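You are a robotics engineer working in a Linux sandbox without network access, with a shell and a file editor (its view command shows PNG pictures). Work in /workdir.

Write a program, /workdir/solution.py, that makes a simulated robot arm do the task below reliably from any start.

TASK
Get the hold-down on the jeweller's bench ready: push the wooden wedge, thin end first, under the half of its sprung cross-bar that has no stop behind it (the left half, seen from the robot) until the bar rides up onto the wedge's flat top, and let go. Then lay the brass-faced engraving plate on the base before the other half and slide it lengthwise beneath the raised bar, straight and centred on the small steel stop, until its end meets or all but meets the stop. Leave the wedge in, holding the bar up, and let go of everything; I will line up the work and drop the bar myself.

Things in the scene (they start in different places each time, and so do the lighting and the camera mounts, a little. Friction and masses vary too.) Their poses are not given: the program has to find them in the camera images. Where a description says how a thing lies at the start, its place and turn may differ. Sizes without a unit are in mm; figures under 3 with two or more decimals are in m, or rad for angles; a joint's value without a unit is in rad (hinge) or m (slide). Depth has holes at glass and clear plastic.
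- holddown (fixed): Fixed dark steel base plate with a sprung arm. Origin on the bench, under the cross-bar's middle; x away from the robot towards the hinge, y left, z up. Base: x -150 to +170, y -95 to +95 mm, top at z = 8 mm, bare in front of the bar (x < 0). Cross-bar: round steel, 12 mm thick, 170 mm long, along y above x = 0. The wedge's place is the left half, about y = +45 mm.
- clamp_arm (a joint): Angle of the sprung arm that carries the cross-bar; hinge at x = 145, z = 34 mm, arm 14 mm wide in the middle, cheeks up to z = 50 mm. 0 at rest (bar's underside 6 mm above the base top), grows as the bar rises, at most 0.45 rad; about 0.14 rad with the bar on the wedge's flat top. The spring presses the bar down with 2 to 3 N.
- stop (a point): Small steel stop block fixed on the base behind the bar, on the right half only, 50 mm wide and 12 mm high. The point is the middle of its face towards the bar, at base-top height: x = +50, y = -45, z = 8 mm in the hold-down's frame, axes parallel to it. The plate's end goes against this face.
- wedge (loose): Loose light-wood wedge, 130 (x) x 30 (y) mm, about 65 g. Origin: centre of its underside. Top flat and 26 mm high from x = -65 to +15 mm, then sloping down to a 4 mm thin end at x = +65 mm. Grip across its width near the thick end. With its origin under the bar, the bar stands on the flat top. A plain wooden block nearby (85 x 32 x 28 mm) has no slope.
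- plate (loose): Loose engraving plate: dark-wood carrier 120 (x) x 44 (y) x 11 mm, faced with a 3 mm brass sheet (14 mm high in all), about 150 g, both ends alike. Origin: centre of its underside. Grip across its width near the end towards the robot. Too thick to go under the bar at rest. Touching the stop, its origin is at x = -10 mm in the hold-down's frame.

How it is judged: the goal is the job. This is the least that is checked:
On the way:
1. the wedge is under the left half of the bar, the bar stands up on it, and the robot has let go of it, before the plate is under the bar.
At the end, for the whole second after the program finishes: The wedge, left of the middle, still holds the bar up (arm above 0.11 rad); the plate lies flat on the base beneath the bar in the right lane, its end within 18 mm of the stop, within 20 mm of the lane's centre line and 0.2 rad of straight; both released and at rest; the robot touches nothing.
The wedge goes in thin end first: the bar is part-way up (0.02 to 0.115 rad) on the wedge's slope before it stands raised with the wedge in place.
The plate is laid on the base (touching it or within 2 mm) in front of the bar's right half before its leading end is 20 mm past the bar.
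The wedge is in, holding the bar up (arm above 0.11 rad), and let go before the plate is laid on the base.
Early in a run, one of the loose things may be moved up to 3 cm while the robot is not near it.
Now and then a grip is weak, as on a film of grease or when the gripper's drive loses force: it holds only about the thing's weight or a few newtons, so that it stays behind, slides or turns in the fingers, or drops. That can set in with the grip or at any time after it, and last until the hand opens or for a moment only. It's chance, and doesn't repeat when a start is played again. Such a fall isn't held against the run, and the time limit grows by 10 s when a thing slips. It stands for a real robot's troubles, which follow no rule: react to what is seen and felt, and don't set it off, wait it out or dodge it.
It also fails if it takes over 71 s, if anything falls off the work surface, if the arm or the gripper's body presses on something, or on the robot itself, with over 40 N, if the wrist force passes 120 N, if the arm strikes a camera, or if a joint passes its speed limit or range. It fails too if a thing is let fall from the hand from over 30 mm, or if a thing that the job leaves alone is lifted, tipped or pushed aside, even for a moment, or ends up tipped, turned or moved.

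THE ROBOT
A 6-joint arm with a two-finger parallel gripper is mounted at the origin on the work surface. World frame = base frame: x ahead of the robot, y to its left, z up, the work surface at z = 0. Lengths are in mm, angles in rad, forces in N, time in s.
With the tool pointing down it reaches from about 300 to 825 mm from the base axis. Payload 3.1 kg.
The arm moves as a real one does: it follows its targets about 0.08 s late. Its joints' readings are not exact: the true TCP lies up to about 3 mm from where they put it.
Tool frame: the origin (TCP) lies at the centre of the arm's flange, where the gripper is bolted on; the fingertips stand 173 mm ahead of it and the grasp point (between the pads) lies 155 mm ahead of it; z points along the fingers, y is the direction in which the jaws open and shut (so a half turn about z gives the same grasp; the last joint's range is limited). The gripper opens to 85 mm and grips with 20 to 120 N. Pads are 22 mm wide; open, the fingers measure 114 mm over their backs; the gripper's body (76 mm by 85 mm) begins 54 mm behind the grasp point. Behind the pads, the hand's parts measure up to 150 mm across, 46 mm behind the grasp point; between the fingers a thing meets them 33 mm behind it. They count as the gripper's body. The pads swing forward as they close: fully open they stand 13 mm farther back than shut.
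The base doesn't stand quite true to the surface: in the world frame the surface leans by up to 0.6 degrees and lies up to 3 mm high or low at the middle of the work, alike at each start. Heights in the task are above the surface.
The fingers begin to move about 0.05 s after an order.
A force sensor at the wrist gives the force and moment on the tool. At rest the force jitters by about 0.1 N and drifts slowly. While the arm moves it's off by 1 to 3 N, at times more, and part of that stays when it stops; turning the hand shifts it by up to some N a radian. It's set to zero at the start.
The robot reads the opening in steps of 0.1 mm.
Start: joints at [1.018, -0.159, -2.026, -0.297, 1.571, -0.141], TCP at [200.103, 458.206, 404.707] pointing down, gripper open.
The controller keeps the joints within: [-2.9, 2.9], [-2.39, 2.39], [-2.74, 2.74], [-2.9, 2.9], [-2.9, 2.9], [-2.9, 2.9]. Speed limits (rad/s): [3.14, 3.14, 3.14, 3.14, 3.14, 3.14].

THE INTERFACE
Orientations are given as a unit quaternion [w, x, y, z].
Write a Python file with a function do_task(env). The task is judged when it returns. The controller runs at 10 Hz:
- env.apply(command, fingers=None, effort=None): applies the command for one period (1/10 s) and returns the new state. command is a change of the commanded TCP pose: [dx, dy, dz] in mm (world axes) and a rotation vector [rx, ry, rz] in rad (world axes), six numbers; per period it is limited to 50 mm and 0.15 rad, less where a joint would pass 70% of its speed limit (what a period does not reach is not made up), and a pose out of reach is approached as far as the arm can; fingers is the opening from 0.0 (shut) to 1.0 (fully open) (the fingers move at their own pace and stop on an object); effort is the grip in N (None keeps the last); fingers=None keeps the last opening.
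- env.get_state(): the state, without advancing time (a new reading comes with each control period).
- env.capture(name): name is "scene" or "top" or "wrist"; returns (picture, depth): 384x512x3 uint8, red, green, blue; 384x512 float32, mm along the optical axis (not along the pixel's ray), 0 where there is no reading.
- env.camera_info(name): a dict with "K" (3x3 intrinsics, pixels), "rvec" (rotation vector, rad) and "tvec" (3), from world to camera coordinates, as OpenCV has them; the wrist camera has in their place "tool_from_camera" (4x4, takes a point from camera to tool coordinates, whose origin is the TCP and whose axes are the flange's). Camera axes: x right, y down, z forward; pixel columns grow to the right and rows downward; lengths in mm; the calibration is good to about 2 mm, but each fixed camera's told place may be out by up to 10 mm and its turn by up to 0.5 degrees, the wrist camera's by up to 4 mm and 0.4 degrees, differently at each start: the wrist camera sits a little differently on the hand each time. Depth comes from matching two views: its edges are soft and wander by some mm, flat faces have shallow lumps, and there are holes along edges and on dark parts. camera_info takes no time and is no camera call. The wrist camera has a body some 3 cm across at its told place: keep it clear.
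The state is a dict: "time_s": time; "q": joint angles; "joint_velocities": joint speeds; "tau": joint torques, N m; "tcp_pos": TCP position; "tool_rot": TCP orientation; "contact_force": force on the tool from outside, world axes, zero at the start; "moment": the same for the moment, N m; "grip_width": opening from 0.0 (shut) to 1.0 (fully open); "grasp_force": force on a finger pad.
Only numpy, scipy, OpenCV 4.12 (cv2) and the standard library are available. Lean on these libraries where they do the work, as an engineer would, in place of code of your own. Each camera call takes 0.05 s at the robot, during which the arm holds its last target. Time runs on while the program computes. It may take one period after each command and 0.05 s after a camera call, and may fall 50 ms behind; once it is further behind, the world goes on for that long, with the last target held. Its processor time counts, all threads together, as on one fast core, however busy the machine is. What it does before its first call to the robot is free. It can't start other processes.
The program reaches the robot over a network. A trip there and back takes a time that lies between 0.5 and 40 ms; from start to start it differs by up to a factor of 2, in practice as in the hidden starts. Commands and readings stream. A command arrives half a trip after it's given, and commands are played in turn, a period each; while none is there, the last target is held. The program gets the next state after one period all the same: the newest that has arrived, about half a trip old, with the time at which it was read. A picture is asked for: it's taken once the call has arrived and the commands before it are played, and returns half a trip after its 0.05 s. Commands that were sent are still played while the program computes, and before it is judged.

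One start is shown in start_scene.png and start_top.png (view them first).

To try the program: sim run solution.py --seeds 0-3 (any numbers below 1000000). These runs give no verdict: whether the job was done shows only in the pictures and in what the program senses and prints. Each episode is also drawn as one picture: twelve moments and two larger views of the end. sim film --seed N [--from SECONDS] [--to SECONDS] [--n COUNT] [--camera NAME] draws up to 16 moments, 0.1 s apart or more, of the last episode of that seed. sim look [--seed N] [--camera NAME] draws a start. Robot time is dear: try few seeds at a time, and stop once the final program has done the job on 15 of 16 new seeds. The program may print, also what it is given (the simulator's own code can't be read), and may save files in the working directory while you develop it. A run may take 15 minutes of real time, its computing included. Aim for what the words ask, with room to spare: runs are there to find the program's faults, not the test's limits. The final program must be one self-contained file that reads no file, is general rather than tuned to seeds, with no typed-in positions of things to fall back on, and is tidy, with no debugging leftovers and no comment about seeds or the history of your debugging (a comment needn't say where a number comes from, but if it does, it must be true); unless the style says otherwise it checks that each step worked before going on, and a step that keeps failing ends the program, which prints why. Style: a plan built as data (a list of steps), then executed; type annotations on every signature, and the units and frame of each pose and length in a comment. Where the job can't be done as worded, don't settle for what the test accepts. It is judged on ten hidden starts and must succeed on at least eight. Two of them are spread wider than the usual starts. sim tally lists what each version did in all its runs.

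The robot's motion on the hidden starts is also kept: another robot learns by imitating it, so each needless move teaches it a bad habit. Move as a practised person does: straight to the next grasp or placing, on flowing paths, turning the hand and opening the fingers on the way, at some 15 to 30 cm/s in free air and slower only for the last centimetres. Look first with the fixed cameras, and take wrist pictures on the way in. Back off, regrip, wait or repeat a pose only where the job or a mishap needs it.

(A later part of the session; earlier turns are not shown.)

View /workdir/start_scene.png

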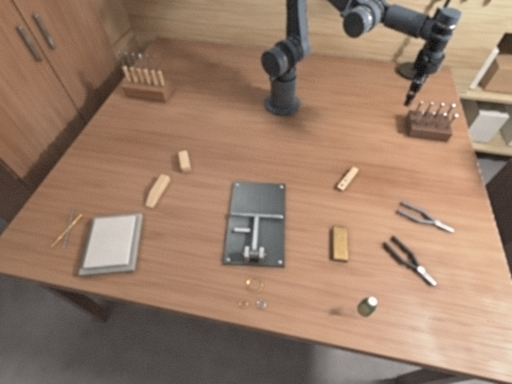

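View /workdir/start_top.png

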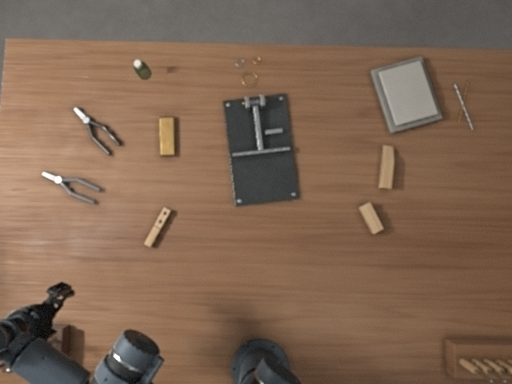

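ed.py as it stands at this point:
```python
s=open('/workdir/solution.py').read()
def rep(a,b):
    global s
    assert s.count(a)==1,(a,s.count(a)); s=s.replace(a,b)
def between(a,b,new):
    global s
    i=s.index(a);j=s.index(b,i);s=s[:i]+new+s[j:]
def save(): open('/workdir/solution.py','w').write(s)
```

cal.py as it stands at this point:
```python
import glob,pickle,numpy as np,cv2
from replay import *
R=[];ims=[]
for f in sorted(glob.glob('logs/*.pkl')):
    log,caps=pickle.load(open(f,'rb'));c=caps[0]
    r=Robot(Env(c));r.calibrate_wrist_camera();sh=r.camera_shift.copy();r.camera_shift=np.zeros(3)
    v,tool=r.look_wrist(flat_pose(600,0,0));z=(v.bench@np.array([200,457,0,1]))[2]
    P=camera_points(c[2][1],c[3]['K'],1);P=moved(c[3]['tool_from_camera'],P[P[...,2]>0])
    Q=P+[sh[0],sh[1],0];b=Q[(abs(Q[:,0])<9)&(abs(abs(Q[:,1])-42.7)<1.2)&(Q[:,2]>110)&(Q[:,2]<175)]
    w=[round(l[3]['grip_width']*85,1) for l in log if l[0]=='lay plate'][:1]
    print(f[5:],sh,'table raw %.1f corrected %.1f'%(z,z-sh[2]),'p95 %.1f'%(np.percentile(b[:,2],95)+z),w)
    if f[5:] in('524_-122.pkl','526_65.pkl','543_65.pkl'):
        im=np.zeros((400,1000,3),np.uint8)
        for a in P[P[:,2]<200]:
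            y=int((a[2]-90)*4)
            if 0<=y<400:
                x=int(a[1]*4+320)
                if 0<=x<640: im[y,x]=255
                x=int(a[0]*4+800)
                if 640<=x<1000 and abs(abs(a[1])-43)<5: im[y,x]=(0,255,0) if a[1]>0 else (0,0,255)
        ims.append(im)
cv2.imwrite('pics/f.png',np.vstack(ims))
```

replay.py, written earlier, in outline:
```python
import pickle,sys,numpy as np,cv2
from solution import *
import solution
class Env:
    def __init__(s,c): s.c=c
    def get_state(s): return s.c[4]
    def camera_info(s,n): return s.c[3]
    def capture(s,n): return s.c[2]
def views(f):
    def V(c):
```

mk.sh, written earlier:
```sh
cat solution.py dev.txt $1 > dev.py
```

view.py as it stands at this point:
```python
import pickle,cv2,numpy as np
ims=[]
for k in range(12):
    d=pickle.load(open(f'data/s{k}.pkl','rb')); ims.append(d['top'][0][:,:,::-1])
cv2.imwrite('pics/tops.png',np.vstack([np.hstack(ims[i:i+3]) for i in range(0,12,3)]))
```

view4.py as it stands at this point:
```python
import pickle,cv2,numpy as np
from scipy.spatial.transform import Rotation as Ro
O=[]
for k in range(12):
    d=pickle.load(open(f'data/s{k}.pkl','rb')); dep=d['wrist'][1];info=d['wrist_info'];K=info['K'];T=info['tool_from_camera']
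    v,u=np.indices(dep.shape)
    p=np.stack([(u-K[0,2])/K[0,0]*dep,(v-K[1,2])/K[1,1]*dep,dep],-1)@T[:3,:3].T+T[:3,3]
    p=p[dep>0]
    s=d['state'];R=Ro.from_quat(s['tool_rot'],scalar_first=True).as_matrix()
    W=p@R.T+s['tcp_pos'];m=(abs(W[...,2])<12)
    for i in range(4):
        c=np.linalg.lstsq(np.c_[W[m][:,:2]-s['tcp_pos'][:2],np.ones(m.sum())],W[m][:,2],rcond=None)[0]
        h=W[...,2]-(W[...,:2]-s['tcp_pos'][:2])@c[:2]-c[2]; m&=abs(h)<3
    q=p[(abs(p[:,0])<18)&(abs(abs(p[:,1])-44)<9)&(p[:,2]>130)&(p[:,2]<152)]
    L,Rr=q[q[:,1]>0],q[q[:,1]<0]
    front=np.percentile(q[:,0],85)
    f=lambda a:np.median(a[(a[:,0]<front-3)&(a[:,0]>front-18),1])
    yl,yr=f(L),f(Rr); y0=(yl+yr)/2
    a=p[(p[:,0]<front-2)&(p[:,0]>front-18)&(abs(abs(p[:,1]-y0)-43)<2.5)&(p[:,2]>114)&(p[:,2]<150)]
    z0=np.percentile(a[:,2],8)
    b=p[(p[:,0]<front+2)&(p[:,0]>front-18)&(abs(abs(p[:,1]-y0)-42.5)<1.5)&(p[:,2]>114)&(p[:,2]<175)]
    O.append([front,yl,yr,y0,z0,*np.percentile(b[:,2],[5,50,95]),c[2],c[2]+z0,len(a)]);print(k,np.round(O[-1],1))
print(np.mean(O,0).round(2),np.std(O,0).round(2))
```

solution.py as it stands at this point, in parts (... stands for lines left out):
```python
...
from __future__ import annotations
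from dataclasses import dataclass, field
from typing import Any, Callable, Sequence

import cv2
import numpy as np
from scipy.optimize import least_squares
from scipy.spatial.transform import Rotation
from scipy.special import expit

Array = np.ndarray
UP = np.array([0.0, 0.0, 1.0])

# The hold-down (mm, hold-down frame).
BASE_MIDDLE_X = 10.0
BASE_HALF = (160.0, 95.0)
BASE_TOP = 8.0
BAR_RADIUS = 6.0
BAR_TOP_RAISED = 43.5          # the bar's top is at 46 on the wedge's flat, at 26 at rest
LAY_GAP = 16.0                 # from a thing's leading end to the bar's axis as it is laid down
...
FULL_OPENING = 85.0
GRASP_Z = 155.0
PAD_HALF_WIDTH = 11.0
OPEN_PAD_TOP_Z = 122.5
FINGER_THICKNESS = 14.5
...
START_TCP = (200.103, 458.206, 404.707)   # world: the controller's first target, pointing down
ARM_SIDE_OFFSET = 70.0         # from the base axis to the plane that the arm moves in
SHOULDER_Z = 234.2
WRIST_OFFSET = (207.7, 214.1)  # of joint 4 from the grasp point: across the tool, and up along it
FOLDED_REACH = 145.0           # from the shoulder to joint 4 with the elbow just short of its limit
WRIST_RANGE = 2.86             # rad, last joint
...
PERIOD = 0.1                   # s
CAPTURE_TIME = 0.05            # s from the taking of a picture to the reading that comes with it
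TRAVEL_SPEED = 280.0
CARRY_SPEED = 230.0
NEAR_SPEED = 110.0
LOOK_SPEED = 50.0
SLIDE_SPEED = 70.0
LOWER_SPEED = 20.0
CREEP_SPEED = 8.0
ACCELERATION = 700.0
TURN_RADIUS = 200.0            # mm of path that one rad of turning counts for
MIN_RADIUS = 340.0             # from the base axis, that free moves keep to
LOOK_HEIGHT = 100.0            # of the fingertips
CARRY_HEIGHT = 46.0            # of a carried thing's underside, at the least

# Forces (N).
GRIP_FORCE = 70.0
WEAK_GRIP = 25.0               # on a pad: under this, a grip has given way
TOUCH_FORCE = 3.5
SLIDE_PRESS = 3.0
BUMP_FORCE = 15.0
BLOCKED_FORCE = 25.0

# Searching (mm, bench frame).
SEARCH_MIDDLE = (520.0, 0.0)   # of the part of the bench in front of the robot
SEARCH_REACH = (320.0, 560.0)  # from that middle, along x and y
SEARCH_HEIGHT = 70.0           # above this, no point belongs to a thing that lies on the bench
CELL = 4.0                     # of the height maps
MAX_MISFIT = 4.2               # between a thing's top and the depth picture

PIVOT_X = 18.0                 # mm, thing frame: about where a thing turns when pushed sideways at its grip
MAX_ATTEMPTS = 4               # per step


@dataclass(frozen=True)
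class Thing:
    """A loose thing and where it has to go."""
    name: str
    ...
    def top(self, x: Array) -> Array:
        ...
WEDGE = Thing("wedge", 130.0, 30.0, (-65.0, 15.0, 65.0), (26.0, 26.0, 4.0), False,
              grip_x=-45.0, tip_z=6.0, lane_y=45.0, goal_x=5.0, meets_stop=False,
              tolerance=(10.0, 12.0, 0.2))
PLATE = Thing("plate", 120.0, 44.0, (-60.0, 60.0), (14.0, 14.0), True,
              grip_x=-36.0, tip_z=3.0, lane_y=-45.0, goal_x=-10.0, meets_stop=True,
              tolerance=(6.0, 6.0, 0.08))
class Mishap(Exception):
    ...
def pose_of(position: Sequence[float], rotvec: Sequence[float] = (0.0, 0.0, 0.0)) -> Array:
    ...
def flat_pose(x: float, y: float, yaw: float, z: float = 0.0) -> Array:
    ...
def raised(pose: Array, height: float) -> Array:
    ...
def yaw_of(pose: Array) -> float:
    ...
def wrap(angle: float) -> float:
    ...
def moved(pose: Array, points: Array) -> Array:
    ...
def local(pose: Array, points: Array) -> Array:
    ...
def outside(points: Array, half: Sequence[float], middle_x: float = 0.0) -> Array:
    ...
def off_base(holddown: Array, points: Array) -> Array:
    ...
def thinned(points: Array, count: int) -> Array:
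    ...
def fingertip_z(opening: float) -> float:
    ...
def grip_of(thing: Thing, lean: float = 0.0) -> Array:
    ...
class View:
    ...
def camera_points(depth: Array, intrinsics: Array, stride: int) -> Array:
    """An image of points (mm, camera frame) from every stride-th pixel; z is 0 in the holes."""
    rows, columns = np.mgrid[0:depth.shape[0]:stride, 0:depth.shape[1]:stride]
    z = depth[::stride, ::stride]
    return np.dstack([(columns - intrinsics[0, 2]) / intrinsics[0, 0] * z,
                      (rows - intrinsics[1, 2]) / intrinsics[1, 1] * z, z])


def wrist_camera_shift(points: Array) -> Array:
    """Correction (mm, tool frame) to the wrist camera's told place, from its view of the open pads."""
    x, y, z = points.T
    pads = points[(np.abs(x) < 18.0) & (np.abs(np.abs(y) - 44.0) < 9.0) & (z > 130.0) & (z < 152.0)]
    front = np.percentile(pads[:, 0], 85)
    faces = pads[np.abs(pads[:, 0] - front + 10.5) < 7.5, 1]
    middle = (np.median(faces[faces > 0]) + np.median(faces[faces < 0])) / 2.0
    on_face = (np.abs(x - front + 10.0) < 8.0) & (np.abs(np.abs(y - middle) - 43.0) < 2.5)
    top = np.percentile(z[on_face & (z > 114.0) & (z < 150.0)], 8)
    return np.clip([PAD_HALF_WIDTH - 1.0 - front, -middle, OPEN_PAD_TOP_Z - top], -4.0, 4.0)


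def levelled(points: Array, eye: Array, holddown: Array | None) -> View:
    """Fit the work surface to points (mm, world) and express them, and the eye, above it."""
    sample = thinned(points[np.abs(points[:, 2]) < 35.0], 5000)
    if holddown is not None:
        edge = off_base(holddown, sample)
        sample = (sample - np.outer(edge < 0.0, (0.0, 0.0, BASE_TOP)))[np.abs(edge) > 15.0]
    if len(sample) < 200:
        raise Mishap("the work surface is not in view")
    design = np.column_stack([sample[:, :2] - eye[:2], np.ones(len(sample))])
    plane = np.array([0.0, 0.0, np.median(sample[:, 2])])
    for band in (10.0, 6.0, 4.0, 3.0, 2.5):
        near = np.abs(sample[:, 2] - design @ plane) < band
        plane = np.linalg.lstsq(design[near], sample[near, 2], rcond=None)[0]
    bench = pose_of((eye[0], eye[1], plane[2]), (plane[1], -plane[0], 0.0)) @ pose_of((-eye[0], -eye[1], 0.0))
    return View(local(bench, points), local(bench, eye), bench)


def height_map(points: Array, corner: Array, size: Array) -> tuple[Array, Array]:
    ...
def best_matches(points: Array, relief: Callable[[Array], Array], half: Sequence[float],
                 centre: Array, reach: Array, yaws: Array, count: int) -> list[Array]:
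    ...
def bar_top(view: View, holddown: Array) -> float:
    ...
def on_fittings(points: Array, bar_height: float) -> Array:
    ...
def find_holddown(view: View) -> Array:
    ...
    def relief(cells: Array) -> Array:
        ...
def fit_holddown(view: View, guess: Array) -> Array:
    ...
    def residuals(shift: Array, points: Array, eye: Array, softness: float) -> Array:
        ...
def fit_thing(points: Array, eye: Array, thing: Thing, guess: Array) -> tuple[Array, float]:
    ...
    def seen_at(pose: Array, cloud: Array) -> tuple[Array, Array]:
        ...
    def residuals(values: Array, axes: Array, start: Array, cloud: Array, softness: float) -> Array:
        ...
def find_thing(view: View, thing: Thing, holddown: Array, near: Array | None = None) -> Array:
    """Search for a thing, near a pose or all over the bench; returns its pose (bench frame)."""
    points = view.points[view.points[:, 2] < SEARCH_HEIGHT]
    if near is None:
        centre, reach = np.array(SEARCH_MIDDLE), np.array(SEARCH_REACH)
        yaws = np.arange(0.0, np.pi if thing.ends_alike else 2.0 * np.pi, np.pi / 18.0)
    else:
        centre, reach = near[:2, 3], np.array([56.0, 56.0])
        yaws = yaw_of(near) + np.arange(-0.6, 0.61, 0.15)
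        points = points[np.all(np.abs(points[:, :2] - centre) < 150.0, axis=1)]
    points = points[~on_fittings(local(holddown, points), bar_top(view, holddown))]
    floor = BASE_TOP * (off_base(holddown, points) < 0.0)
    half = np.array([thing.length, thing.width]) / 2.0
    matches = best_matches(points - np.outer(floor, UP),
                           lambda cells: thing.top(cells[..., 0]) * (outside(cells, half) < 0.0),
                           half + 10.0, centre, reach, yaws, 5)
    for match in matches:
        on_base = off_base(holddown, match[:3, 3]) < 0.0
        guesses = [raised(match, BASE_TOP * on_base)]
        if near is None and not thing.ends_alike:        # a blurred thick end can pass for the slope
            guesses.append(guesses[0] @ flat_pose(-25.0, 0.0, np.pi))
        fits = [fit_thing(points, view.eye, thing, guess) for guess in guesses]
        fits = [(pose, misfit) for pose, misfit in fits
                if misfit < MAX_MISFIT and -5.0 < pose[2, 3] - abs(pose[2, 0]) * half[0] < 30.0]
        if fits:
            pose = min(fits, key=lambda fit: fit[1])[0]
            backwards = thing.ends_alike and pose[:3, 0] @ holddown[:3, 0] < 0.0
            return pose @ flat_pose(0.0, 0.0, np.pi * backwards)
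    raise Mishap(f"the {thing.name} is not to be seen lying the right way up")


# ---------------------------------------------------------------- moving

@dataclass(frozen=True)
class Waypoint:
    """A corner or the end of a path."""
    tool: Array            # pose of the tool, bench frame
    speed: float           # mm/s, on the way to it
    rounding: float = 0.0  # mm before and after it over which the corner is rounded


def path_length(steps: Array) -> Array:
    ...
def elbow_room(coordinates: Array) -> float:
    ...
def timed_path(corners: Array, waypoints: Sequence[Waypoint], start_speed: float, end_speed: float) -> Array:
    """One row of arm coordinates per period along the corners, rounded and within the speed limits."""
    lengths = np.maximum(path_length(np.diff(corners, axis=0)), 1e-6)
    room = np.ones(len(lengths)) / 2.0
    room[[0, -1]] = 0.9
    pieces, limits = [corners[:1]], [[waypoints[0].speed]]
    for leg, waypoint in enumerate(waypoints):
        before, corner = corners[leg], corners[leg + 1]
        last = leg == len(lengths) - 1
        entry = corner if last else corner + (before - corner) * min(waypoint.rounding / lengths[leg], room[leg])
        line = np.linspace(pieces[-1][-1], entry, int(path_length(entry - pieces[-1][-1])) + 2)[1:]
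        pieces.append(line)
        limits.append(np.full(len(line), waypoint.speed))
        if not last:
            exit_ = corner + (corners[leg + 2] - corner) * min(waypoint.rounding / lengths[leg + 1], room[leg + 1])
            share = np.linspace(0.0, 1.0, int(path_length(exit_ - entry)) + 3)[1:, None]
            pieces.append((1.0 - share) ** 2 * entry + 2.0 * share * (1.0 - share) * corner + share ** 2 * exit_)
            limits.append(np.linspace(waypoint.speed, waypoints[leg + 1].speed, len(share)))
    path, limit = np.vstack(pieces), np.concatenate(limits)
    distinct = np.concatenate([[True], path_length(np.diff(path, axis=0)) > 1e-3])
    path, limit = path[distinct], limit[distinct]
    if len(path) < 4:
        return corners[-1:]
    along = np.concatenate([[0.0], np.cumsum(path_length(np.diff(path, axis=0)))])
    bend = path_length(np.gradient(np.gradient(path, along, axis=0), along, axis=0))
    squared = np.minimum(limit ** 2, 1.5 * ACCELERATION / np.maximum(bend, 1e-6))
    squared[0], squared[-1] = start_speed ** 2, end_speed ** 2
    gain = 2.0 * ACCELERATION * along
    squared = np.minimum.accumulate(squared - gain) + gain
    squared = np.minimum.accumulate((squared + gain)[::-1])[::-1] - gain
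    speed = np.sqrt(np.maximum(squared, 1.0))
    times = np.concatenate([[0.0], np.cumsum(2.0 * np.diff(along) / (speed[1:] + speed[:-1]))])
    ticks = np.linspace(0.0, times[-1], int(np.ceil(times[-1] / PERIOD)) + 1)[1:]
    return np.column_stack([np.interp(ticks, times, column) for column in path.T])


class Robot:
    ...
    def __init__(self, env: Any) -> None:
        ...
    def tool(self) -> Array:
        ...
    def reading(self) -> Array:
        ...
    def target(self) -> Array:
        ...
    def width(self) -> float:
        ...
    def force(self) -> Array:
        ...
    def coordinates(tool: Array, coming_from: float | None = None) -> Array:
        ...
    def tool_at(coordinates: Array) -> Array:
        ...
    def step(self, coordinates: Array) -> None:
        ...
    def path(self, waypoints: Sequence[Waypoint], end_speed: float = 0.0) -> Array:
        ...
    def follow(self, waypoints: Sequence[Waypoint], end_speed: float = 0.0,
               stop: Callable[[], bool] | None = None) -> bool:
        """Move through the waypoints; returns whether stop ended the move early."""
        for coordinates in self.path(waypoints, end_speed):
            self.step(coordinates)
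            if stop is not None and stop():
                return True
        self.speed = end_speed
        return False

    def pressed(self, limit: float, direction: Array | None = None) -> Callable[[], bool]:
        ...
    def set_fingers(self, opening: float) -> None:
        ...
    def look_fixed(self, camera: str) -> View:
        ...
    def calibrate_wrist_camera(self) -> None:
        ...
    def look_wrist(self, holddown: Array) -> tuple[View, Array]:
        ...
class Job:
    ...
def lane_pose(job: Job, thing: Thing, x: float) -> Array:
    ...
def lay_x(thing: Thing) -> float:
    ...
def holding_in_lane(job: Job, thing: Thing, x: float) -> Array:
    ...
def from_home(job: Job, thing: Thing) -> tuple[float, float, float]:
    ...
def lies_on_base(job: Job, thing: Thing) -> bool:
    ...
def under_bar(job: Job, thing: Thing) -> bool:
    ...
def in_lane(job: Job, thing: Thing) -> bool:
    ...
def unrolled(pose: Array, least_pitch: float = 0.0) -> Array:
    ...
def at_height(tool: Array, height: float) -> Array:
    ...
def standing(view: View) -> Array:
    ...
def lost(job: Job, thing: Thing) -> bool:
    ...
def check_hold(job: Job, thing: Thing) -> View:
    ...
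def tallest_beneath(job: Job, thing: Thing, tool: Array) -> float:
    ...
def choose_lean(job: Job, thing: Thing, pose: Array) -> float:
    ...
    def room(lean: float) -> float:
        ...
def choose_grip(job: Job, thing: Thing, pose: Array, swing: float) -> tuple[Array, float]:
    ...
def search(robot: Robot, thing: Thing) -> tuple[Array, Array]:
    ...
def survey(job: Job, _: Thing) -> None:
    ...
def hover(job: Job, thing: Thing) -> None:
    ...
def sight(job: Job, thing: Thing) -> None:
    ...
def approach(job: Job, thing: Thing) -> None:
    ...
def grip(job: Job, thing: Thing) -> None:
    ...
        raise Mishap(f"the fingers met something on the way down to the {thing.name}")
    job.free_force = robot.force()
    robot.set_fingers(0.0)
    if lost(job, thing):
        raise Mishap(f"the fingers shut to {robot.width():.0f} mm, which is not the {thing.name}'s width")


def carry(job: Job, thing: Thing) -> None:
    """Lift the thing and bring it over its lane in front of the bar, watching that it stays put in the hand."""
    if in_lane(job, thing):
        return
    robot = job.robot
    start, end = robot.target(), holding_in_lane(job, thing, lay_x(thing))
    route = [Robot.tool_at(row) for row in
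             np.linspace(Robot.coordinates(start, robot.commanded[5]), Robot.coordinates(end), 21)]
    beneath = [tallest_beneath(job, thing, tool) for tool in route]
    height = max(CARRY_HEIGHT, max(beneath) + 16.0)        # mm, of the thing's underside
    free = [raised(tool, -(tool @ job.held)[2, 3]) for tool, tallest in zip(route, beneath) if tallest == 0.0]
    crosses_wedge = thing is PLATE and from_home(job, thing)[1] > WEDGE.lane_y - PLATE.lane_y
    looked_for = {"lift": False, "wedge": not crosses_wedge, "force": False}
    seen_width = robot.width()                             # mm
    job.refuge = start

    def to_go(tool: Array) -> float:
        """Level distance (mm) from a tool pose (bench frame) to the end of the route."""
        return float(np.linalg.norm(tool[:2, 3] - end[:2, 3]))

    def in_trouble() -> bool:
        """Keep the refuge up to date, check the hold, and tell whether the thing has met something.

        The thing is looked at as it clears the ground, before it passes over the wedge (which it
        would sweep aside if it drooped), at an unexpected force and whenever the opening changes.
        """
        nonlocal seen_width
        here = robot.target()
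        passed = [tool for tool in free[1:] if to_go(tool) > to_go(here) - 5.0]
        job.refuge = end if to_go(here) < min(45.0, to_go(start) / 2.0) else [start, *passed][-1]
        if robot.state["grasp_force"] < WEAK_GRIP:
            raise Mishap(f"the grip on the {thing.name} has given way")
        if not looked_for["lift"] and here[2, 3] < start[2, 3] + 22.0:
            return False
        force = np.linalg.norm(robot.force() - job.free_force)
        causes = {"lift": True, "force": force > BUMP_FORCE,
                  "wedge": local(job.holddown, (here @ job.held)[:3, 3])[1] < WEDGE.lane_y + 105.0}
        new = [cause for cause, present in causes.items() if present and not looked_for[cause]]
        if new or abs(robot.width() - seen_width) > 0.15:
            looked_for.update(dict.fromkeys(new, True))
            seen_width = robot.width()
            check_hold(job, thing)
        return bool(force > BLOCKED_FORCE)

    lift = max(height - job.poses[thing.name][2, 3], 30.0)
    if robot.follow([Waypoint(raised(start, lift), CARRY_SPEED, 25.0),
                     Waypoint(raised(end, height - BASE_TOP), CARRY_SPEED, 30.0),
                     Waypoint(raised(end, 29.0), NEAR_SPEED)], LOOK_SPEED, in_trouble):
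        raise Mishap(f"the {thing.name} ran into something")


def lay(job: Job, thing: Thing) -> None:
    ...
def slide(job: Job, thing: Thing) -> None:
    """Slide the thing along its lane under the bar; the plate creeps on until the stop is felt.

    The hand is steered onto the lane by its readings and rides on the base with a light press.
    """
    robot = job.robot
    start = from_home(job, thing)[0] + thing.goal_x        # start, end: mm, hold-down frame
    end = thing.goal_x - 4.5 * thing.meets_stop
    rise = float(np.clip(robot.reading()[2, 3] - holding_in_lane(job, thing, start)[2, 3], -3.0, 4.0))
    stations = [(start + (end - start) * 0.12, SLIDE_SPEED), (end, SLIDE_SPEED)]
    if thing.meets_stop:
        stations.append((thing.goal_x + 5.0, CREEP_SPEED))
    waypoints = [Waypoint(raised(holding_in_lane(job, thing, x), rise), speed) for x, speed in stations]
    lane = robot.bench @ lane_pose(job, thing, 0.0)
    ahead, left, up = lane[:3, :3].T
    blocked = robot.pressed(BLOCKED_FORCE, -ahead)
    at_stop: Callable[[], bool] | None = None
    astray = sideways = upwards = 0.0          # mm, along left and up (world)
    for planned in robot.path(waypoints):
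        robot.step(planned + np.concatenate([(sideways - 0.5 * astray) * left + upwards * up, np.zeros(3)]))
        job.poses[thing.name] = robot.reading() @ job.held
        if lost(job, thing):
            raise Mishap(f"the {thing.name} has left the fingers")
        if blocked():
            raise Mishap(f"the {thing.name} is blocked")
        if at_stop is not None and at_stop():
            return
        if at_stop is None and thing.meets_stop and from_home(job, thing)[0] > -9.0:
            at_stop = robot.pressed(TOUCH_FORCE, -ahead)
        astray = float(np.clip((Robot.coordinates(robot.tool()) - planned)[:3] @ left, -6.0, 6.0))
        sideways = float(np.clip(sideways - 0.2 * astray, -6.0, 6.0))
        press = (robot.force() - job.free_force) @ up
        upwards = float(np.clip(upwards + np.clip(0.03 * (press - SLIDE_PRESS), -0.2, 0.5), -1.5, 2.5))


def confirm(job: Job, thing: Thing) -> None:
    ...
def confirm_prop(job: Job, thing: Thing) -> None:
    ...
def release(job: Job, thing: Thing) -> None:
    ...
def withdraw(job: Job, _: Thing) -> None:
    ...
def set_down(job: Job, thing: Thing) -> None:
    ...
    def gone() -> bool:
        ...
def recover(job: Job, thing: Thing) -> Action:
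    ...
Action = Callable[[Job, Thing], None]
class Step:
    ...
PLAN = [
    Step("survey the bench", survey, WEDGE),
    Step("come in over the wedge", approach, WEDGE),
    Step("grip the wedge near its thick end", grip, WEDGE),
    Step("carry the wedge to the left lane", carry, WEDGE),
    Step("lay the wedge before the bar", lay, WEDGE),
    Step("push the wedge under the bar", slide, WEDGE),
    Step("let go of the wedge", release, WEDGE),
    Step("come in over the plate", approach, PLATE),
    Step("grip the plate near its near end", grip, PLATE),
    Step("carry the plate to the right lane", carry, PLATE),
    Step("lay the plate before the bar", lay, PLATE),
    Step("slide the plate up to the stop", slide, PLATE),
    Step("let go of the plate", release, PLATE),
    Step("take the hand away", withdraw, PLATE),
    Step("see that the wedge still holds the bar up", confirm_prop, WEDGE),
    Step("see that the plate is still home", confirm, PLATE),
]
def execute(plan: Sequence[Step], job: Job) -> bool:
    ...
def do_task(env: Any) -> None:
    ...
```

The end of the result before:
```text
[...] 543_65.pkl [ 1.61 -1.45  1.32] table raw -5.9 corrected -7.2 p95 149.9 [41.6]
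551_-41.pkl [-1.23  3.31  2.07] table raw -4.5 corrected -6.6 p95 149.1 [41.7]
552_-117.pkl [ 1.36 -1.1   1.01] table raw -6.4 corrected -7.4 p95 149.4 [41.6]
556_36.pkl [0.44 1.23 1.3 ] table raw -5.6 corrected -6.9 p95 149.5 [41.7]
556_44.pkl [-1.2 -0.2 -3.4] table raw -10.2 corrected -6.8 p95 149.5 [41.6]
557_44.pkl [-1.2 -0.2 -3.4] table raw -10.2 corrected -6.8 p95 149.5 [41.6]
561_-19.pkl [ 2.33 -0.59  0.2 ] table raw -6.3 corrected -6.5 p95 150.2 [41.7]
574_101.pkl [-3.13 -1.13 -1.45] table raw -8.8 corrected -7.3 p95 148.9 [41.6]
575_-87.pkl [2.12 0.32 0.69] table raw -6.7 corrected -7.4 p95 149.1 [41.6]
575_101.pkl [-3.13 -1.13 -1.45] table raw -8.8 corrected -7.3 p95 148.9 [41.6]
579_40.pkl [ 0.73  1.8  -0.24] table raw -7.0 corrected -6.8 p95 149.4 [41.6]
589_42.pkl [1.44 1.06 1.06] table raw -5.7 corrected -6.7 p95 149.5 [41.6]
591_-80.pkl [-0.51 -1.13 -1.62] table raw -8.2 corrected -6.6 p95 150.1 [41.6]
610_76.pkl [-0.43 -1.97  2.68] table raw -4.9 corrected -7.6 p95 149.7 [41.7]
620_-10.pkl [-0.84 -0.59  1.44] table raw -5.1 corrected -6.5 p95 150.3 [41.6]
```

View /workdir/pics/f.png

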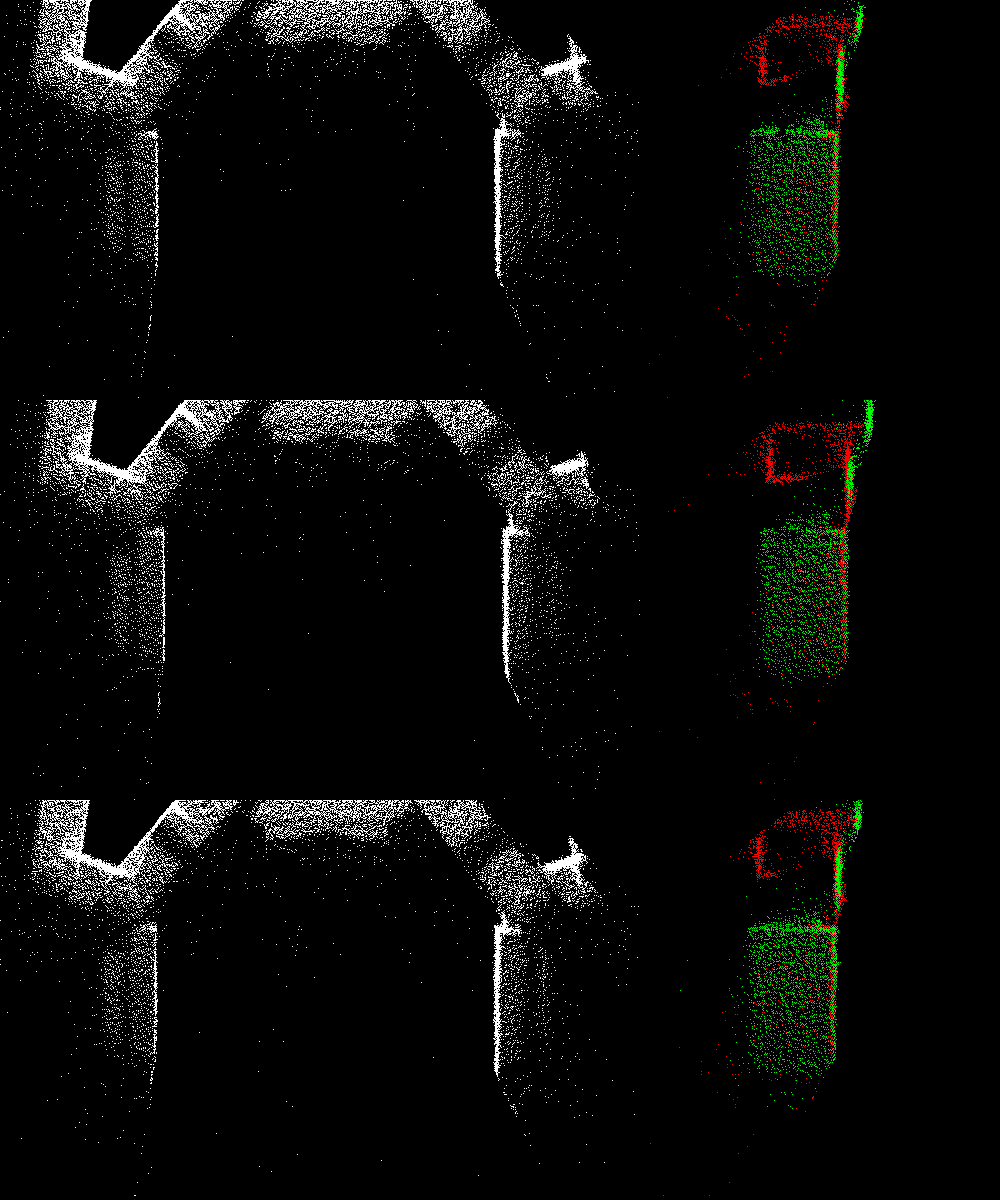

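```bash
cd /workdir; python3 - <<'E'
from ed import *
between("def wrist_camera_shift","def levelled",'''def densest(values: Array, expected: float) -> float:
    """Where values (mm) crowd most, within 5 mm of expected (mm); expected itself if there are too few."""
    values = values[np.abs(values - expected) < 7.0]
    if len(values) < 30:
        return expected
    candidates = expected + np.arange(-5.0, 5.0, 0.1)
    return float(candidates[np.argmax(gaussian_kde(values, 0.6 / values.std())(candidates))])


def wrist_camera_shift(points: Array) -> Array:
    """Correction (mm, tool frame) to the wrist camera's told place, from points (mm, tool frame) on the open pads.

    The pads' inner faces give y, their edges towards the camera x, and the ledge at their top z.
    """
    x, y, z = points.T
    half = FULL_OPENING / 2.0
    pads = (np.abs(x) < 18.0) & (np.abs(np.abs(y) - half) < 11.0)
    lower = pads & (z > 130.0) & (z < 152.0)
    front = densest(x[lower], PAD_HALF_WIDTH)
    face = pads & (np.abs(x - front + PAD_HALF_WIDTH) < 8.0)
    middle = densest(np.concatenate([y[lower & face] - half, y[lower & face] + half]), 0.0)
    top = densest(z[face & (np.abs(np.abs(y - middle) - half - 2.0) < 3.0)], OPEN_PAD_TOP_Z)
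    return np.array([PAD_HALF_WIDTH - front, -middle, OPEN_PAD_TOP_Z - top])


''')
rep("from scipy.special import expit\n","from scipy.special import expit\nfrom scipy.stats import gaussian_kde\n")
save()
E
python3 cal.py; python3 - <<'E'
import pickle,numpy as np,time
from replay import *
o=[]
for k in range(12):
    d=pickle.load(open(f'data/s{k}.pkl','rb'));i=d['wrist_info'];P=camera_points(d['wrist'][1],i['K'],1);P=moved(i['tool_from_camera'],P[P[...,2]>0])
    t=time.time();o.append(wrist_camera_shift(P));t=time.time()-t
print(np.array(o),np.mean(o,0),t)
E
```

```text
462_-74.pkl [ 4.  -1.3 -1.8] table raw -8.5 corrected -6.7 p95 148.4 [41.6]
491_30.pkl [-0.7  0.4 -4.4] table raw -10.8 corrected -6.4 p95 149.4 [41.6]
505_50.pkl [ 0.3 -0.5  0.8] table raw -5.1 corrected -5.9 p95 149.7 [41.7]
506_47.pkl [0.6 0.9 0.1] table raw -6.1 corrected -6.2 p95 149.2 [41.7]
506_50.pkl [ 0.3 -0.5  0.8] table raw -5.1 corrected -5.9 p95 149.7 [41.6]
507_47.pkl [0.6 0.9 0.1] table raw -6.1 corrected -6.2 p95 149.2 [41.3]
517_149.pkl [-0.8  0.   1.5] table raw -4.7 corrected -6.2 p95 149.3 [41.7]
521_-46.pkl [ 2.9 -0.8  2.1] table raw -4.2 corrected -6.3 p95 149.6 [41.4]
523_-46.pkl [ 2.9 -0.8  2.1] table raw -4.2 corrected -6.3 p95 149.6 [41.9]
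524_-122.pkl [ 2.2 -1.9 -0.6] table raw -6.5 corrected -5.9 p95 149.9 [41.9]
526_-18.pkl [ 2.  -0.4  0.8] table raw -5.0 corrected -5.8 p95 150.0 [41.6]
526_65.pkl [-0.1 -3.8 -0.3] table raw -7.1 corrected -6.8 p95 148.6 [41.9]
529_-19.pkl [2.4 0.6 1.8] table raw -3.6 corrected -5.4 p95 150.4 [41.6]
537_48.pkl [ 0.7 -1.6  2. ] table raw -4.6 corrected -6.6 p95 149.2 [41.7]
539_-74.pkl [-1.8  0.5  2. ] table raw -3.6 corrected -5.6 p95 149.8 [41.7]
540_-40.pkl [ 3.   2.  -3.1] table raw -9.5 corrected -6.4 p95 149.0 [41.6]
541_124.pkl [ 2.1  2.5 -0.1] table raw -5.8 corrected -5.7 p95 149.6 [41.7]
541_40.pkl [ 0.9 -2.1  0. ] table raw -6.9 corrected -6.9 p95 148.6 [41.7]
543_65.pkl [ 2.7 -1.7  0.3] table raw -5.9 corrected -6.2 p95 149.7 [41.6]
551_-41.pkl [-0.1  3.3  1.6] table raw -4.5 corrected -6.1 p95 149.3 [41.7]
552_-117.pkl [ 2.4 -1.3 -0.1] table raw -6.4 corrected -6.3 p95 149.4 [41.6]
556_36.pkl [1.5 1.2 0.4] table raw -5.6 corrected -6.0 p95 149.6 [41.7]
556_44.pkl [-0.1 -0.3 -4.1] table raw -10.2 corrected -6.1 p95 149.5 [41.6]
557_44.pkl [-0.1 -0.3 -4.1] table raw -10.2 corrected -6.1 p95 149.5 [41.6]
561_-19.pkl [ 3.4 -0.7 -0.7] table raw -6.3 corrected -5.6 p95 150.2 [41.7]
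574_101.pkl [-2.  -1.2 -2.5] table raw -8.8 corrected -6.3 p95 149.2 [41.6]
575_-87.pkl [ 3.2  0.2 -0.3] table raw -6.7 corrected -6.4 p95 149.1 [41.6]
575_101.pkl [-2.  -1.2 -2.5] table raw -8.8 corrected -6.3 p95 149.2 [41.6]
579_40.pkl [ 1.9  1.7 -0.9] table raw -7.0 corrected -6.1 p95 149.4 [41.6]
589_42.pkl [2.5 1.  0.4] table raw -5.7 corrected -6.1 p95 149.7 [41.6]
591_-80.pkl [ 0.6 -1.3 -2.4] table raw -8.2 corrected -5.8 p95 150.1 [41.6]
610_76.pkl [ 0.6 -2.1  1.2] table raw -4.9 corrected -6.1 p95 149.7 [41.7]
620_-10.pkl [ 0.2 -0.7  0.5] table raw -5.1 corrected -5.6 p95 150.3 [41.6]
[[ 2.7 -1.6  0.2]
 [-0.1 -0.3 -4. ]
 [ 3.5 -0.7 -0.8]
 [ 0.4 -0.4  0.7]
 [ 2.   2.5 -0.1]
 [ 0.8 -1.6  1.9]
 [-2.  -1.3 -2.5]
 [ 0.6  0.9  0.2]
 [ 1.6  1.2  0.3]
 [ 4.  -1.4 -1.8]
 [ 3.1  2.  -3. ]
 [ 0.9 -2.   0.1]] [ 1.46 -0.22 -0.73] 0.04711294174194336
```

```bash
cd /workdir; python3 - <<'E'
from ed import *
rep("    front = densest(x[lower], PAD_HALF_WIDTH)\n","    edge = PAD_HALF_WIDTH - 1.0          # mm: where a pad's soft edge shows in the depth picture\n    front = densest(x[lower], edge)\n")
rep("[PAD_HALF_WIDTH - front,","[edge - front,")
rep("WEAK_GRIP = 25.0 ","WEAK_GRIP = 12.0 ")
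rep("MAX_ATTEMPTS = 4 ","MAX_ATTEMPTS = 6 ")
rep('''        job.refuge = end if to_go(here) < min(45.0, to_go(start) / 2.0) else [start, *passed][-1]
''','''        behind = [start, *passed][-1]
        lane_y = local(job.holddown, (here @ job.held)[:3, 3])[1]          # mm, hold-down frame
        clear_ahead = off_base(job.holddown, here[:3, 3]) < 40.0 and not (crosses_wedge and lane_y > 15.0)
        job.refuge = before_bar if clear_ahead and to_go(here) < to_go(behind) * 0.7 else behind
''')
rep('''"force": force > BUMP_FORCE,
                  "wedge": local(job.holddown, (here @ job.held)[:3, 3])[1] < WEDGE.lane_y + 105.0}''','''"force": force > BUMP_FORCE, "wedge": lane_y < WEDGE.lane_y + 105.0}''')
rep("    job.refuge = start\n","    before_bar = holding_in_lane(job, thing, lay_x(thing) - 10.0)\n    job.refuge = start\n")
rep("np.clip(0.03 * (press - SLIDE_PRESS), -0.2, 0.5)","np.clip(0.035 * (press - SLIDE_PRESS), -0.2, 0.8)")
save()
import ed
i=ed.s.index("def carry(");print(ed.s[i:ed.s.index("def lay(")])
E
awk 'length>120' solution.py; sh mk.sh;  sim run dev.py --seeds 103-103 | grep -v "survey\|lay [wp].*: at\|approach.*: at\|drawn\|printed"; sim run dev.py --seeds 105-105 | grep -v "survey\|lay [wp].*: at\|approach.*: at\|drawn\|printed"
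```

```text
def carry(job: Job, thing: Thing) -> None:
    """Lift the thing and bring it over its lane in front of the bar, watching that it stays put in the hand."""
    if in_lane(job, thing):
        return
    robot = job.robot
    start, end = robot.target(), holding_in_lane(job, thing, lay_x(thing))
    route = [Robot.tool_at(row) for row in
             np.linspace(Robot.coordinates(start, robot.commanded[5]), Robot.coordinates(end), 21)]
    beneath = [tallest_beneath(job, thing, tool) for tool in route]
    height = max(CARRY_HEIGHT, max(beneath) + 16.0)        # mm, of the thing's underside
    free = [raised(tool, -(tool @ job.held)[2, 3]) for tool, tallest in zip(route, beneath) if tallest == 0.0]
    crosses_wedge = thing is PLATE and from_home(job, thing)[1] > WEDGE.lane_y - PLATE.lane_y
    looked_for = {"lift": False, "wedge": not crosses_wedge, "force": False}
    seen_width = robot.width()                             # mm
    before_bar = holding_in_lane(job, thing, lay_x(thing) - 10.0)
    job.refuge = start

    def to_go(tool: Array) -> float:
        """Level distance (mm) from a tool pose (bench frame) to the end of the route."""
        return float(np.linalg.norm(tool[:2, 3] - end[:2, 3]))

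    def in_trouble() -> bool:
        """Keep the refuge up to date, check the hold, and tell whether the thing has met something.

        The thing is looked at as it clears the ground, before it passes over the wedge (which it
        would sweep aside if it drooped), at an unexpected force and whenever the opening changes.
        """
        nonlocal seen_width
        here = robot.target()
        passed = [tool for tool in free[1:] if to_go(tool) > to_go(here) - 5.0]
        behind = [start, *passed][-1]
        lane_y = local(job.holddown, (here @ job.held)[:3, 3])[1]          # mm, hold-down frame
        clear_ahead = off_base(job.holddown, here[:3, 3]) < 40.0 and not (crosses_wedge and lane_y > 15.0)
        job.refuge = before_bar if clear_ahead and to_go(here) < to_go(behind) * 0.7 else behind
        if robot.state["grasp_force"] < WEAK_GRIP:
            raise Mishap(f"the grip on the {thing.name} has given way")
        if not looked_for["lift"] and here[2, 3] < start[2, 3] + 22.0:
            return False
        force = np.linalg.norm(robot.force() - job.free_force)
        causes = {"lift": True, "force": force > BUMP_FORCE, "wedge": lane_y < WEDGE.lane_y + 105.0}
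        new = [cause for cause, present in causes.items() if present and not looked_for[cause]]
        if new or abs(robot.width() - seen_width) > 0.15:
            looked_for.update(dict.fromkeys(new, True))
            seen_width = robot.width()
            check_hold(job, thing)
        return bool(force > BLOCKED_FORCE)

    lift = max(height - job.poses[thing.name][2, 3], 30.0)
    if robot.follow([Waypoint(raised(start, lift), CARRY_SPEED, 25.0),
                     Waypoint(raised(end, height - BASE_TOP), CARRY_SPEED, 30.0),
                     Waypoint(raised(end, 29.0), NEAR_SPEED)], LOOK_SPEED, in_trouble):
        raise Mishap(f"the {thing.name} ran into something")



seed 103: ran (20.15 s, 0.62 s of it while the program computed)
  peaks (forces smoothed over 0.04 s; joint_speed as a share of its limit): {'wrist_N': 17.02, 'joint_speed': 0.29}
       hold [ 1.48 -0.36  0.11] 0.016 -0.002
       hold [ 1.6  -0.42  0.18] -0.0 -0.001
    10.1 release wedge: at [522.39 -74.48   8.09] 0.13 home [-1.3   0.5   0.01] hd [ 524.28 -120.09] 0.123 bar 45.6
       hold [-0.03  0.2  -1.82] 0.011 0.007
       hold [-0.05  0.07 -1.86] 0.023 0.006
    17.8 release plate: at [ 523.36 -164.84    7.97] 0.11 home [ 1.93  0.16 -0.02] hd [ 525.7  -119.33] 0.127 bar 45.6
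    18.7 confirm_prop wedge: at [522.87 -73.17   8.22] 0.12 home [-1.35  0.16 -0.  ] hd [ 524.79 -118.44] 0.123 bar 45.6
    RESULT True plate [ 0.75 -0.68 -0.01]
    /workdir/logs/524_-118.pkl min grasp force 9.254000633955002
1 run
seed 105: ran (18.41 s, 0.38 s of it while the program computed)
  peaks (forces smoothed over 0.04 s; joint_speed as a share of its limit): {'wrist_N': 16.87, 'joint_speed': 0.28}
       hold [ 1.88  0.93 -0.18] 0.022 -0.0
       hold [ 1.99  0.74 -0.16] 0.025 0.001
    7.4 release wedge: at [531.09 113.87   8.22] -0.0 home [-0.54  0.17  0.01] hd [526.13  68.75] -0.011 bar 45.7
       hold [ 0.88  1.83 -1.19] -0.002 0.006
       hold [ 0.76  0.38 -1.09] 0.005 0.006
    16.1 release plate: at [519.01  25.14   8.09] -0.0 home [2.08 0.85 0.  ] hd [527.12  69.25] -0.004 bar 45.8
    17.0 confirm_prop wedge: at [530.97 115.1    8.34] -0.01 home [-1.05  0.43 -0.01] hd [526.66  69.71] -0.008 bar 45.9
    RESULT True plate [ 0.7  -0.06  0.  ]
    /workdir/logs/527_69.pkl min grasp force 71.12974941730499
1 run
```

```bash
cd /workdir; python3 - <<'E'
from ed import *
import ed
rep("        lane_y = local(job.holddown, (here @ job.held)[:3, 3])[1]          #","        thing_y = local(job.holddown, (here @ job.held)[:3, 3])[1]         #")
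rep("crosses_wedge and lane_y > 15.0","crosses_wedge and thing_y > 15.0")
rep('"wedge": lane_y <','"wedge": thing_y <')
rep("    start, end = robot.target(), holding_in_lane(job, thing, lay_x(thing))\n","    # start, end, route, free and before_bar are tool poses (bench frame); at a free one the thing rests on the bench.\n    start, end = robot.target(), holding_in_lane(job, thing, lay_x(thing))\n")
rep('''    """A corner or the end of a path."""''','''    """A corner or the end of a path."""''')
rep('''    """One row of arm coordinates per period along the corners, rounded and within the speed limits."""''','''    """One row of arm coordinates per period along the corners (arm coordinates), rounded; speeds in mm/s."""''')
rep('''"""Move through the waypoints; returns whether stop ended the move early."""''','''"""Move through the waypoints, arriving at end_speed (mm/s); returns whether stop ended it early."""''')
save()
import ast,re
src=ed.s;t=ast.parse(src)
for n in ast.walk(t):
    if isinstance(n,ast.FunctionDef):
        if n.returns is None or any(a.annotation is None and a.arg!='self' for a in n.args.args): print('annot',n.name)
        if len(re.findall(r'\b'+n.name+r'\b',src))<2: print('unused',n.name)
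for c in re.findall(r'^([A-Z_]+) =',src,re.M):
    if len(re.findall(r'\b'+c+r'\b',src))<2: print('unused',c)
print(len(src.splitlines()),max(map(len,src.splitlines())))
E
sed -n '/^# -* moving/,/^def choose_lean/p' solution.py | sed -n '60,260p'; md5sum solution.py; sim run solution.py --seeds 200-207
```

```text
unused do_task
unused __init__
1091 118
    return np.column_stack([np.interp(ticks, times, column) for column in path.T])


class Robot:
    """The arm, the hand and the cameras.

    Arm coordinates are the grasp point's x, y, z (mm, world), the tool's lean about the world's
    x and y (rad) and its heading (rad), which is not wrapped so that it follows the last joint.
    """

    def __init__(self, env: Any) -> None:
        self.env = env
        self.state = env.get_state()
        self.bench = np.eye(4)                       # pose in the world, from the last wrist picture
        self.camera_shift = np.zeros(3)              # mm, tool frame
        self.commanded = self.coordinates(flat_pose(*START_TCP[:2], yaw_of(self.tool()), START_TCP[2])
                                          @ pose_of((0.0, 0.0, 0.0), (np.pi, 0.0, 0.0)))
        self.speed = 0.0                             # mm/s at the end of the last path
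        self.opening = FULL_OPENING                  # mm, as ordered

    def tool(self) -> Array:
        """Pose of the tool (world) as last read."""
        return pose_of(self.state["tcp_pos"], Rotation.from_quat(np.roll(self.state["tool_rot"], -1)).as_rotvec())

    def reading(self) -> Array:
        """Pose of the tool (bench frame) as last read."""
        return np.linalg.inv(self.bench) @ self.tool()

    def target(self) -> Array:
        """Pose of the tool (bench frame) as last commanded."""
        return np.linalg.inv(self.bench) @ self.tool_at(self.commanded)

    def width(self) -> float:
        """The opening (mm) as last read."""
        return self.state["grip_width"] * FULL_OPENING

    def force(self) -> Array:
        """The force on the tool (N, world) as last read."""
        return np.array(self.state["contact_force"])

    @staticmethod
    def coordinates(tool: Array, coming_from: float | None = None) -> Array:
        """Arm coordinates of a tool pose (world), its heading cut to the last joint's range.

        A heading close to coming_from (rad) is never reached the long way round.
        """
        x, y, z = moved(tool, np.array([0.0, 0.0, GRASP_Z]))
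        axis = np.cross((0.0, 0.0, -1.0), tool[:3, 2])
        lean = axis / np.sinc(np.arccos(np.clip(-tool[2, 2], -1.0, 1.0)) / np.pi)
        heading = yaw_of(pose_of((0.0, 0.0, 0.0), -lean) @ tool)
        shoulder = np.arctan2(y, x) - np.arcsin(ARM_SIDE_OFFSET / np.hypot(x, y))
        twist = wrap(heading - shoulder)
        if coming_from is not None and abs(wrap(heading - coming_from)) < 0.5:
            twist = coming_from + wrap(heading - coming_from) - shoulder
        return np.array([x, y, z, *lean[:2], shoulder + np.clip(twist, -WRIST_RANGE, WRIST_RANGE)])

    @staticmethod
    def tool_at(coordinates: Array) -> Array:
        """Tool pose (world) at arm coordinates."""
        return (pose_of(coordinates[:3], (*coordinates[3:5], 0.0)) @ flat_pose(0.0, 0.0, coordinates[5])
                @ pose_of((0.0, 0.0, GRASP_Z), (np.pi, 0.0, 0.0)))

    def step(self, coordinates: Array) -> None:
        """Command arm coordinates, and the ordered opening, for one period."""
        old, new = self.tool_at(self.commanded), self.tool_at(coordinates)
        turn = Rotation.from_matrix(new[:3, :3] @ old[:3, :3].T).as_rotvec()
        self.state = self.env.apply([*(new[:3, 3] - old[:3, 3]), *turn],
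                                    fingers=self.opening / FULL_OPENING, effort=GRIP_FORCE)
        self.commanded = coordinates

    def path(self, waypoints: Sequence[Waypoint], end_speed: float = 0.0) -> Array:
        """Arm coordinates, a row per period, from here through the waypoints and within the elbow's reach."""
        corners = [self.commanded]
        for waypoint in waypoints:
            corners.append(self.coordinates(self.bench @ waypoint.tool, corners[-1][5]))
        rows = timed_path(np.array(corners), waypoints, self.speed, end_speed)
        for row in rows:
            row[:2] *= 1.0 + max(-elbow_room(row), 0.0) / np.hypot(*row[:2])
        self.speed = 0.0
        return rows

    def follow(self, waypoints: Sequence[Waypoint], end_speed: float = 0.0,
               stop: Callable[[], bool] | None = None) -> bool:
        """Move through the waypoints, arriving at end_speed (mm/s); returns whether stop ended it early."""
        for coordinates in self.path(waypoints, end_speed):
            self.step(coordinates)
            if stop is not None and stop():
                return True
        self.speed = end_speed
        return False

    def pressed(self, limit: float, direction: Array | None = None) -> Callable[[], bool]:
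        """A test for the force changing from now by limit (N), at all or along a direction (world)."""
        start = self.force()
        if direction is None:
            return lambda: bool(np.linalg.norm(self.force() - start) > limit)
        return lambda: bool((self.force() - start) @ direction > limit)

    def set_fingers(self, opening: float) -> None:
        """Order an opening (mm) and wait until the fingers are there or stop on something."""
        self.opening = opening
        for period in range(15):
            before = self.width()
            self.step(self.commanded)
            if abs(self.width() - opening) < 2.0 or (period >= 2 and abs(self.width() - before) < 0.5):
                return

    def look_fixed(self, camera: str) -> View:
        """A view from a fixed camera."""
        info = self.env.camera_info(camera)
        points = camera_points(self.env.capture(camera)[1], info["K"], 1)
        placed = np.linalg.inv(pose_of(np.ravel(info["tvec"]), np.ravel(info["rvec"])))
        return levelled(moved(placed, points[points[..., 2] > 0.0]), placed[:3, 3], None)

    def calibrate_wrist_camera(self) -> None:
        """Find the wrist camera's offset from its told place; the hand must be fully open."""
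        info = self.env.camera_info("wrist")
        points = camera_points(self.env.capture("wrist")[1], info["K"], 1)
        self.camera_shift = wrist_camera_shift(moved(info["tool_from_camera"], points[points[..., 2] > 0.0]))

    def look_wrist(self, holddown: Array) -> tuple[View, Array]:
        """A wrist view without the hand in it, and the pose of the tool (bench frame) it was taken from."""
        info = self.env.camera_info("wrist")
        earlier, earlier_time = self.tool(), self.state["time_s"]
        depth = self.env.capture("wrist")[1]
        self.state = self.env.get_state()
        back = CAPTURE_TIME / max(self.state["time_s"] - earlier_time, CAPTURE_TIME)
        change = np.linalg.inv(self.tool()) @ earlier
        tool = self.tool() @ pose_of(back * change[:3, 3], back * Rotation.from_matrix(change[:3, :3]).as_rotvec())
        mount = pose_of(self.camera_shift) @ info["tool_from_camera"]
        points = moved(mount, camera_points(depth, info["K"], 2))
        x, y, z = np.moveaxis(points, -1, 0)
        beyond_pad = np.abs(y) - self.width() / 2.0
        bare_pad = (z < 146.0) | (self.opening > 0.0)       # not against a held thing
        body = (z < 128.0) & (np.abs(x) < 45.0) & (np.abs(y) < 80.0)
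        hand = body | ((z < fingertip_z(self.width()) - 2.0) & (np.abs(x) < PAD_HALF_WIDTH + 3.0)
                       & (beyond_pad > np.where(bare_pad, -2.0, 3.0)) & (beyond_pad < FINGER_THICKNESS))
        valid = (depth[::2, ::2] > 0.0) & (cv2.dilate(hand.astype(np.uint8), np.ones((5, 5), np.uint8)) == 0)
        view = levelled(moved(tool, points[valid]), moved(tool, mount[:3, 3]), holddown)
        self.bench = view.bench
        return view, np.linalg.inv(view.bench) @ tool


# ---------------------------------------------------------------- the job

@dataclass
class Job:
    """What is known so far. Poses and points (mm) are in the bench frame unless it says otherwise."""
    robot: Robot
    holddown: Array = field(default_factory=lambda: np.eye(4))
    poses: dict[str, Array] = field(default_factory=dict)              # of the things, as last known
    clutter: Array = field(default_factory=lambda: np.empty((0, 3)))   # points that stand above the bench
    view: View | None = None                                           # in which a thing was last sought
    grip: Array = field(default_factory=lambda: np.eye(4))             # the tool in the thing's frame, as gripped
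    held: Array = field(default_factory=lambda: np.eye(4))             # the thing in the tool frame, as last seen
    free_force: Array = field(default_factory=lambda: np.zeros(3))     # N, world: read while bearing on nothing
    refuge: Array | None = None                                        # tool pose that sets a lifted thing down


def lane_pose(job: Job, thing: Thing, x: float) -> Array:
    """Pose (bench frame) of a thing on the base in its lane, its origin at x (mm, hold-down frame)."""
    return job.holddown @ pose_of((x, thing.lane_y, BASE_TOP))


def lay_x(thing: Thing) -> float:
    """x (mm, hold-down frame) of a thing's origin as it is laid down before the bar."""
    return -LAY_GAP - thing.length / 2.0


def holding_in_lane(job: Job, thing: Thing, x: float) -> Array:
    """Tool pose (bench frame) that has the held thing in its lane at x (mm, hold-down frame)."""
    return lane_pose(job, thing, x) @ np.linalg.inv(job.held)


def from_home(job: Job, thing: Thing) -> tuple[float, float, float]:
    """How far a thing was last seen from its goal: along and across its lane (mm), and its turn (rad)."""
    offset = np.linalg.inv(lane_pose(job, thing, thing.goal_x)) @ job.poses[thing.name]
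    return offset[0, 3], offset[1, 3], yaw_of(offset)


def lies_on_base(job: Job, thing: Thing) -> bool:
    """Whether a thing was last seen lying flat on the base."""
    pose = job.poses[thing.name]
    return bool(abs(pose[2, 3] - BASE_TOP) < 3.5 and abs(pose[2, 0]) < 0.05)


def under_bar(job: Job, thing: Thing) -> bool:
    """Whether some of a thing was last seen lying beneath the bar."""
    spine = np.outer(np.linspace(-0.5, 0.5, 15), (thing.length, 0.0, 0.0))
    spine = local(job.holddown, moved(job.poses[thing.name], spine))
    return bool(np.any((outside(spine, (BAR_RADIUS, 85.0)) < 0.0) & (spine[:, 2] < BASE_TOP + 6.0)))


def in_lane(job: Job, thing: Thing) -> bool:
    """Whether a thing lies near enough to its lane to be slid home from where it is."""
    along, across, turn = from_home(job, thing)
    if under_bar(job, thing):
        return along < 30.0 and abs(across) < 35.0 and abs(turn) < 0.7
    return lies_on_base(job, thing) and along < 0.0 and abs(across) < 25.0 and abs(turn) < 0.45


ecf897040e763608ac6ce68d7d252113  solution.py
seed 200: ran (19.92 s, 0.31 s of it while the program computed)
  peaks (forces smoothed over 0.04 s; joint_speed as a share of its limit): {'wrist_N': 15.88, 'joint_speed': 0.45}
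  printed:
    Done: the wedge holds the bar up and the plate lies at the stop.
seed 201: ran (20.16 s, 0.47 s of it while the program computed)
  peaks (forces smoothed over 0.04 s; joint_speed as a share of its limit): {'wrist_N': 21.07, 'joint_speed': 0.27}
  printed:
    Done: the wedge holds the bar up and the plate lies at the stop.
seed 202: ran (20.07 s, 0.5 s of it while the program computed)
  peaks (forces smoothed over 0.04 s; joint_speed as a share of its limit): {'wrist_N': 20.44, 'joint_speed': 0.27}
  printed:
    Done: the wedge holds the bar up and the plate lies at the stop.
seed 203: ran (17.56 s, 0.42 s of it while the program computed)
  peaks (forces smoothed over 0.04 s; joint_speed as a share of its limit): {'wrist_N': 21.02, 'joint_speed': 0.26}
  printed:
    Done: the wedge holds the bar up and the plate lies at the stop.
seed 204: ran (20.16 s, 0.5 s of it while the program computed)
  peaks (forces smoothed over 0.04 s; joint_speed as a share of its limit): {'wrist_N': 18.99, 'joint_speed': 0.44}
  printed:
    7.0 s: could not lay the wedge before the bar: the base was not felt under the wedge
    Done: the wedge holds the bar up and the plate lies at the stop.
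seed 205: ran (23.87 s, 0.53 s of it while the program computed)
  peaks (forces smoothed over 0.04 s; joint_speed as a share of its limit): {'wrist_N': 28.74, 'joint_speed': 0.33}
  printed:
    5.1 s: could not carry the wedge to the left lane: the wedge has slipped in the fingers
    17.1 s: could not carry the plate to the right lane: the plate has slipped in the fingers
    Done: the wedge holds the bar up and the plate lies at the stop.
seed 206: ran (19.93 s, 0.5 s of it while the program computed)
  peaks (forces smoothed over 0.04 s; joint_speed as a share of its limit): {'wrist_N': 17.91, 'joint_speed': 0.37}
  printed:
    Done: the wedge holds the bar up and the plate lies at the stop.
seed 207: ran (18.88 s, 0.38 s of it while the program computed)
  peaks (forces smoothed over 0.04 s; joint_speed as a share of its limit): {'wrist_N': 17.62, 'joint_speed': 0.42}
  printed:
    Done: the wedge holds the bar up and the plate lies at the stop.
seed 200 drawn, picture: /workdir/pics/film_63_200.png
seed 201 drawn, picture: /workdir/pics/film_63_201.png
seed 202 drawn, picture: /workdir/pics/film_63_202.png
seed 203 drawn, picture: /workdir/pics/film_63_203.png
seed 204 drawn, picture: /workdir/pics/film_63_204.png
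seed 205 drawn, picture: /workdir/pics/film_63_205.png
seed 206 drawn, picture: /workdir/pics/film_63_206.png
seed 207 drawn, picture: /workdir/pics/film_63_207.png
8 run
```

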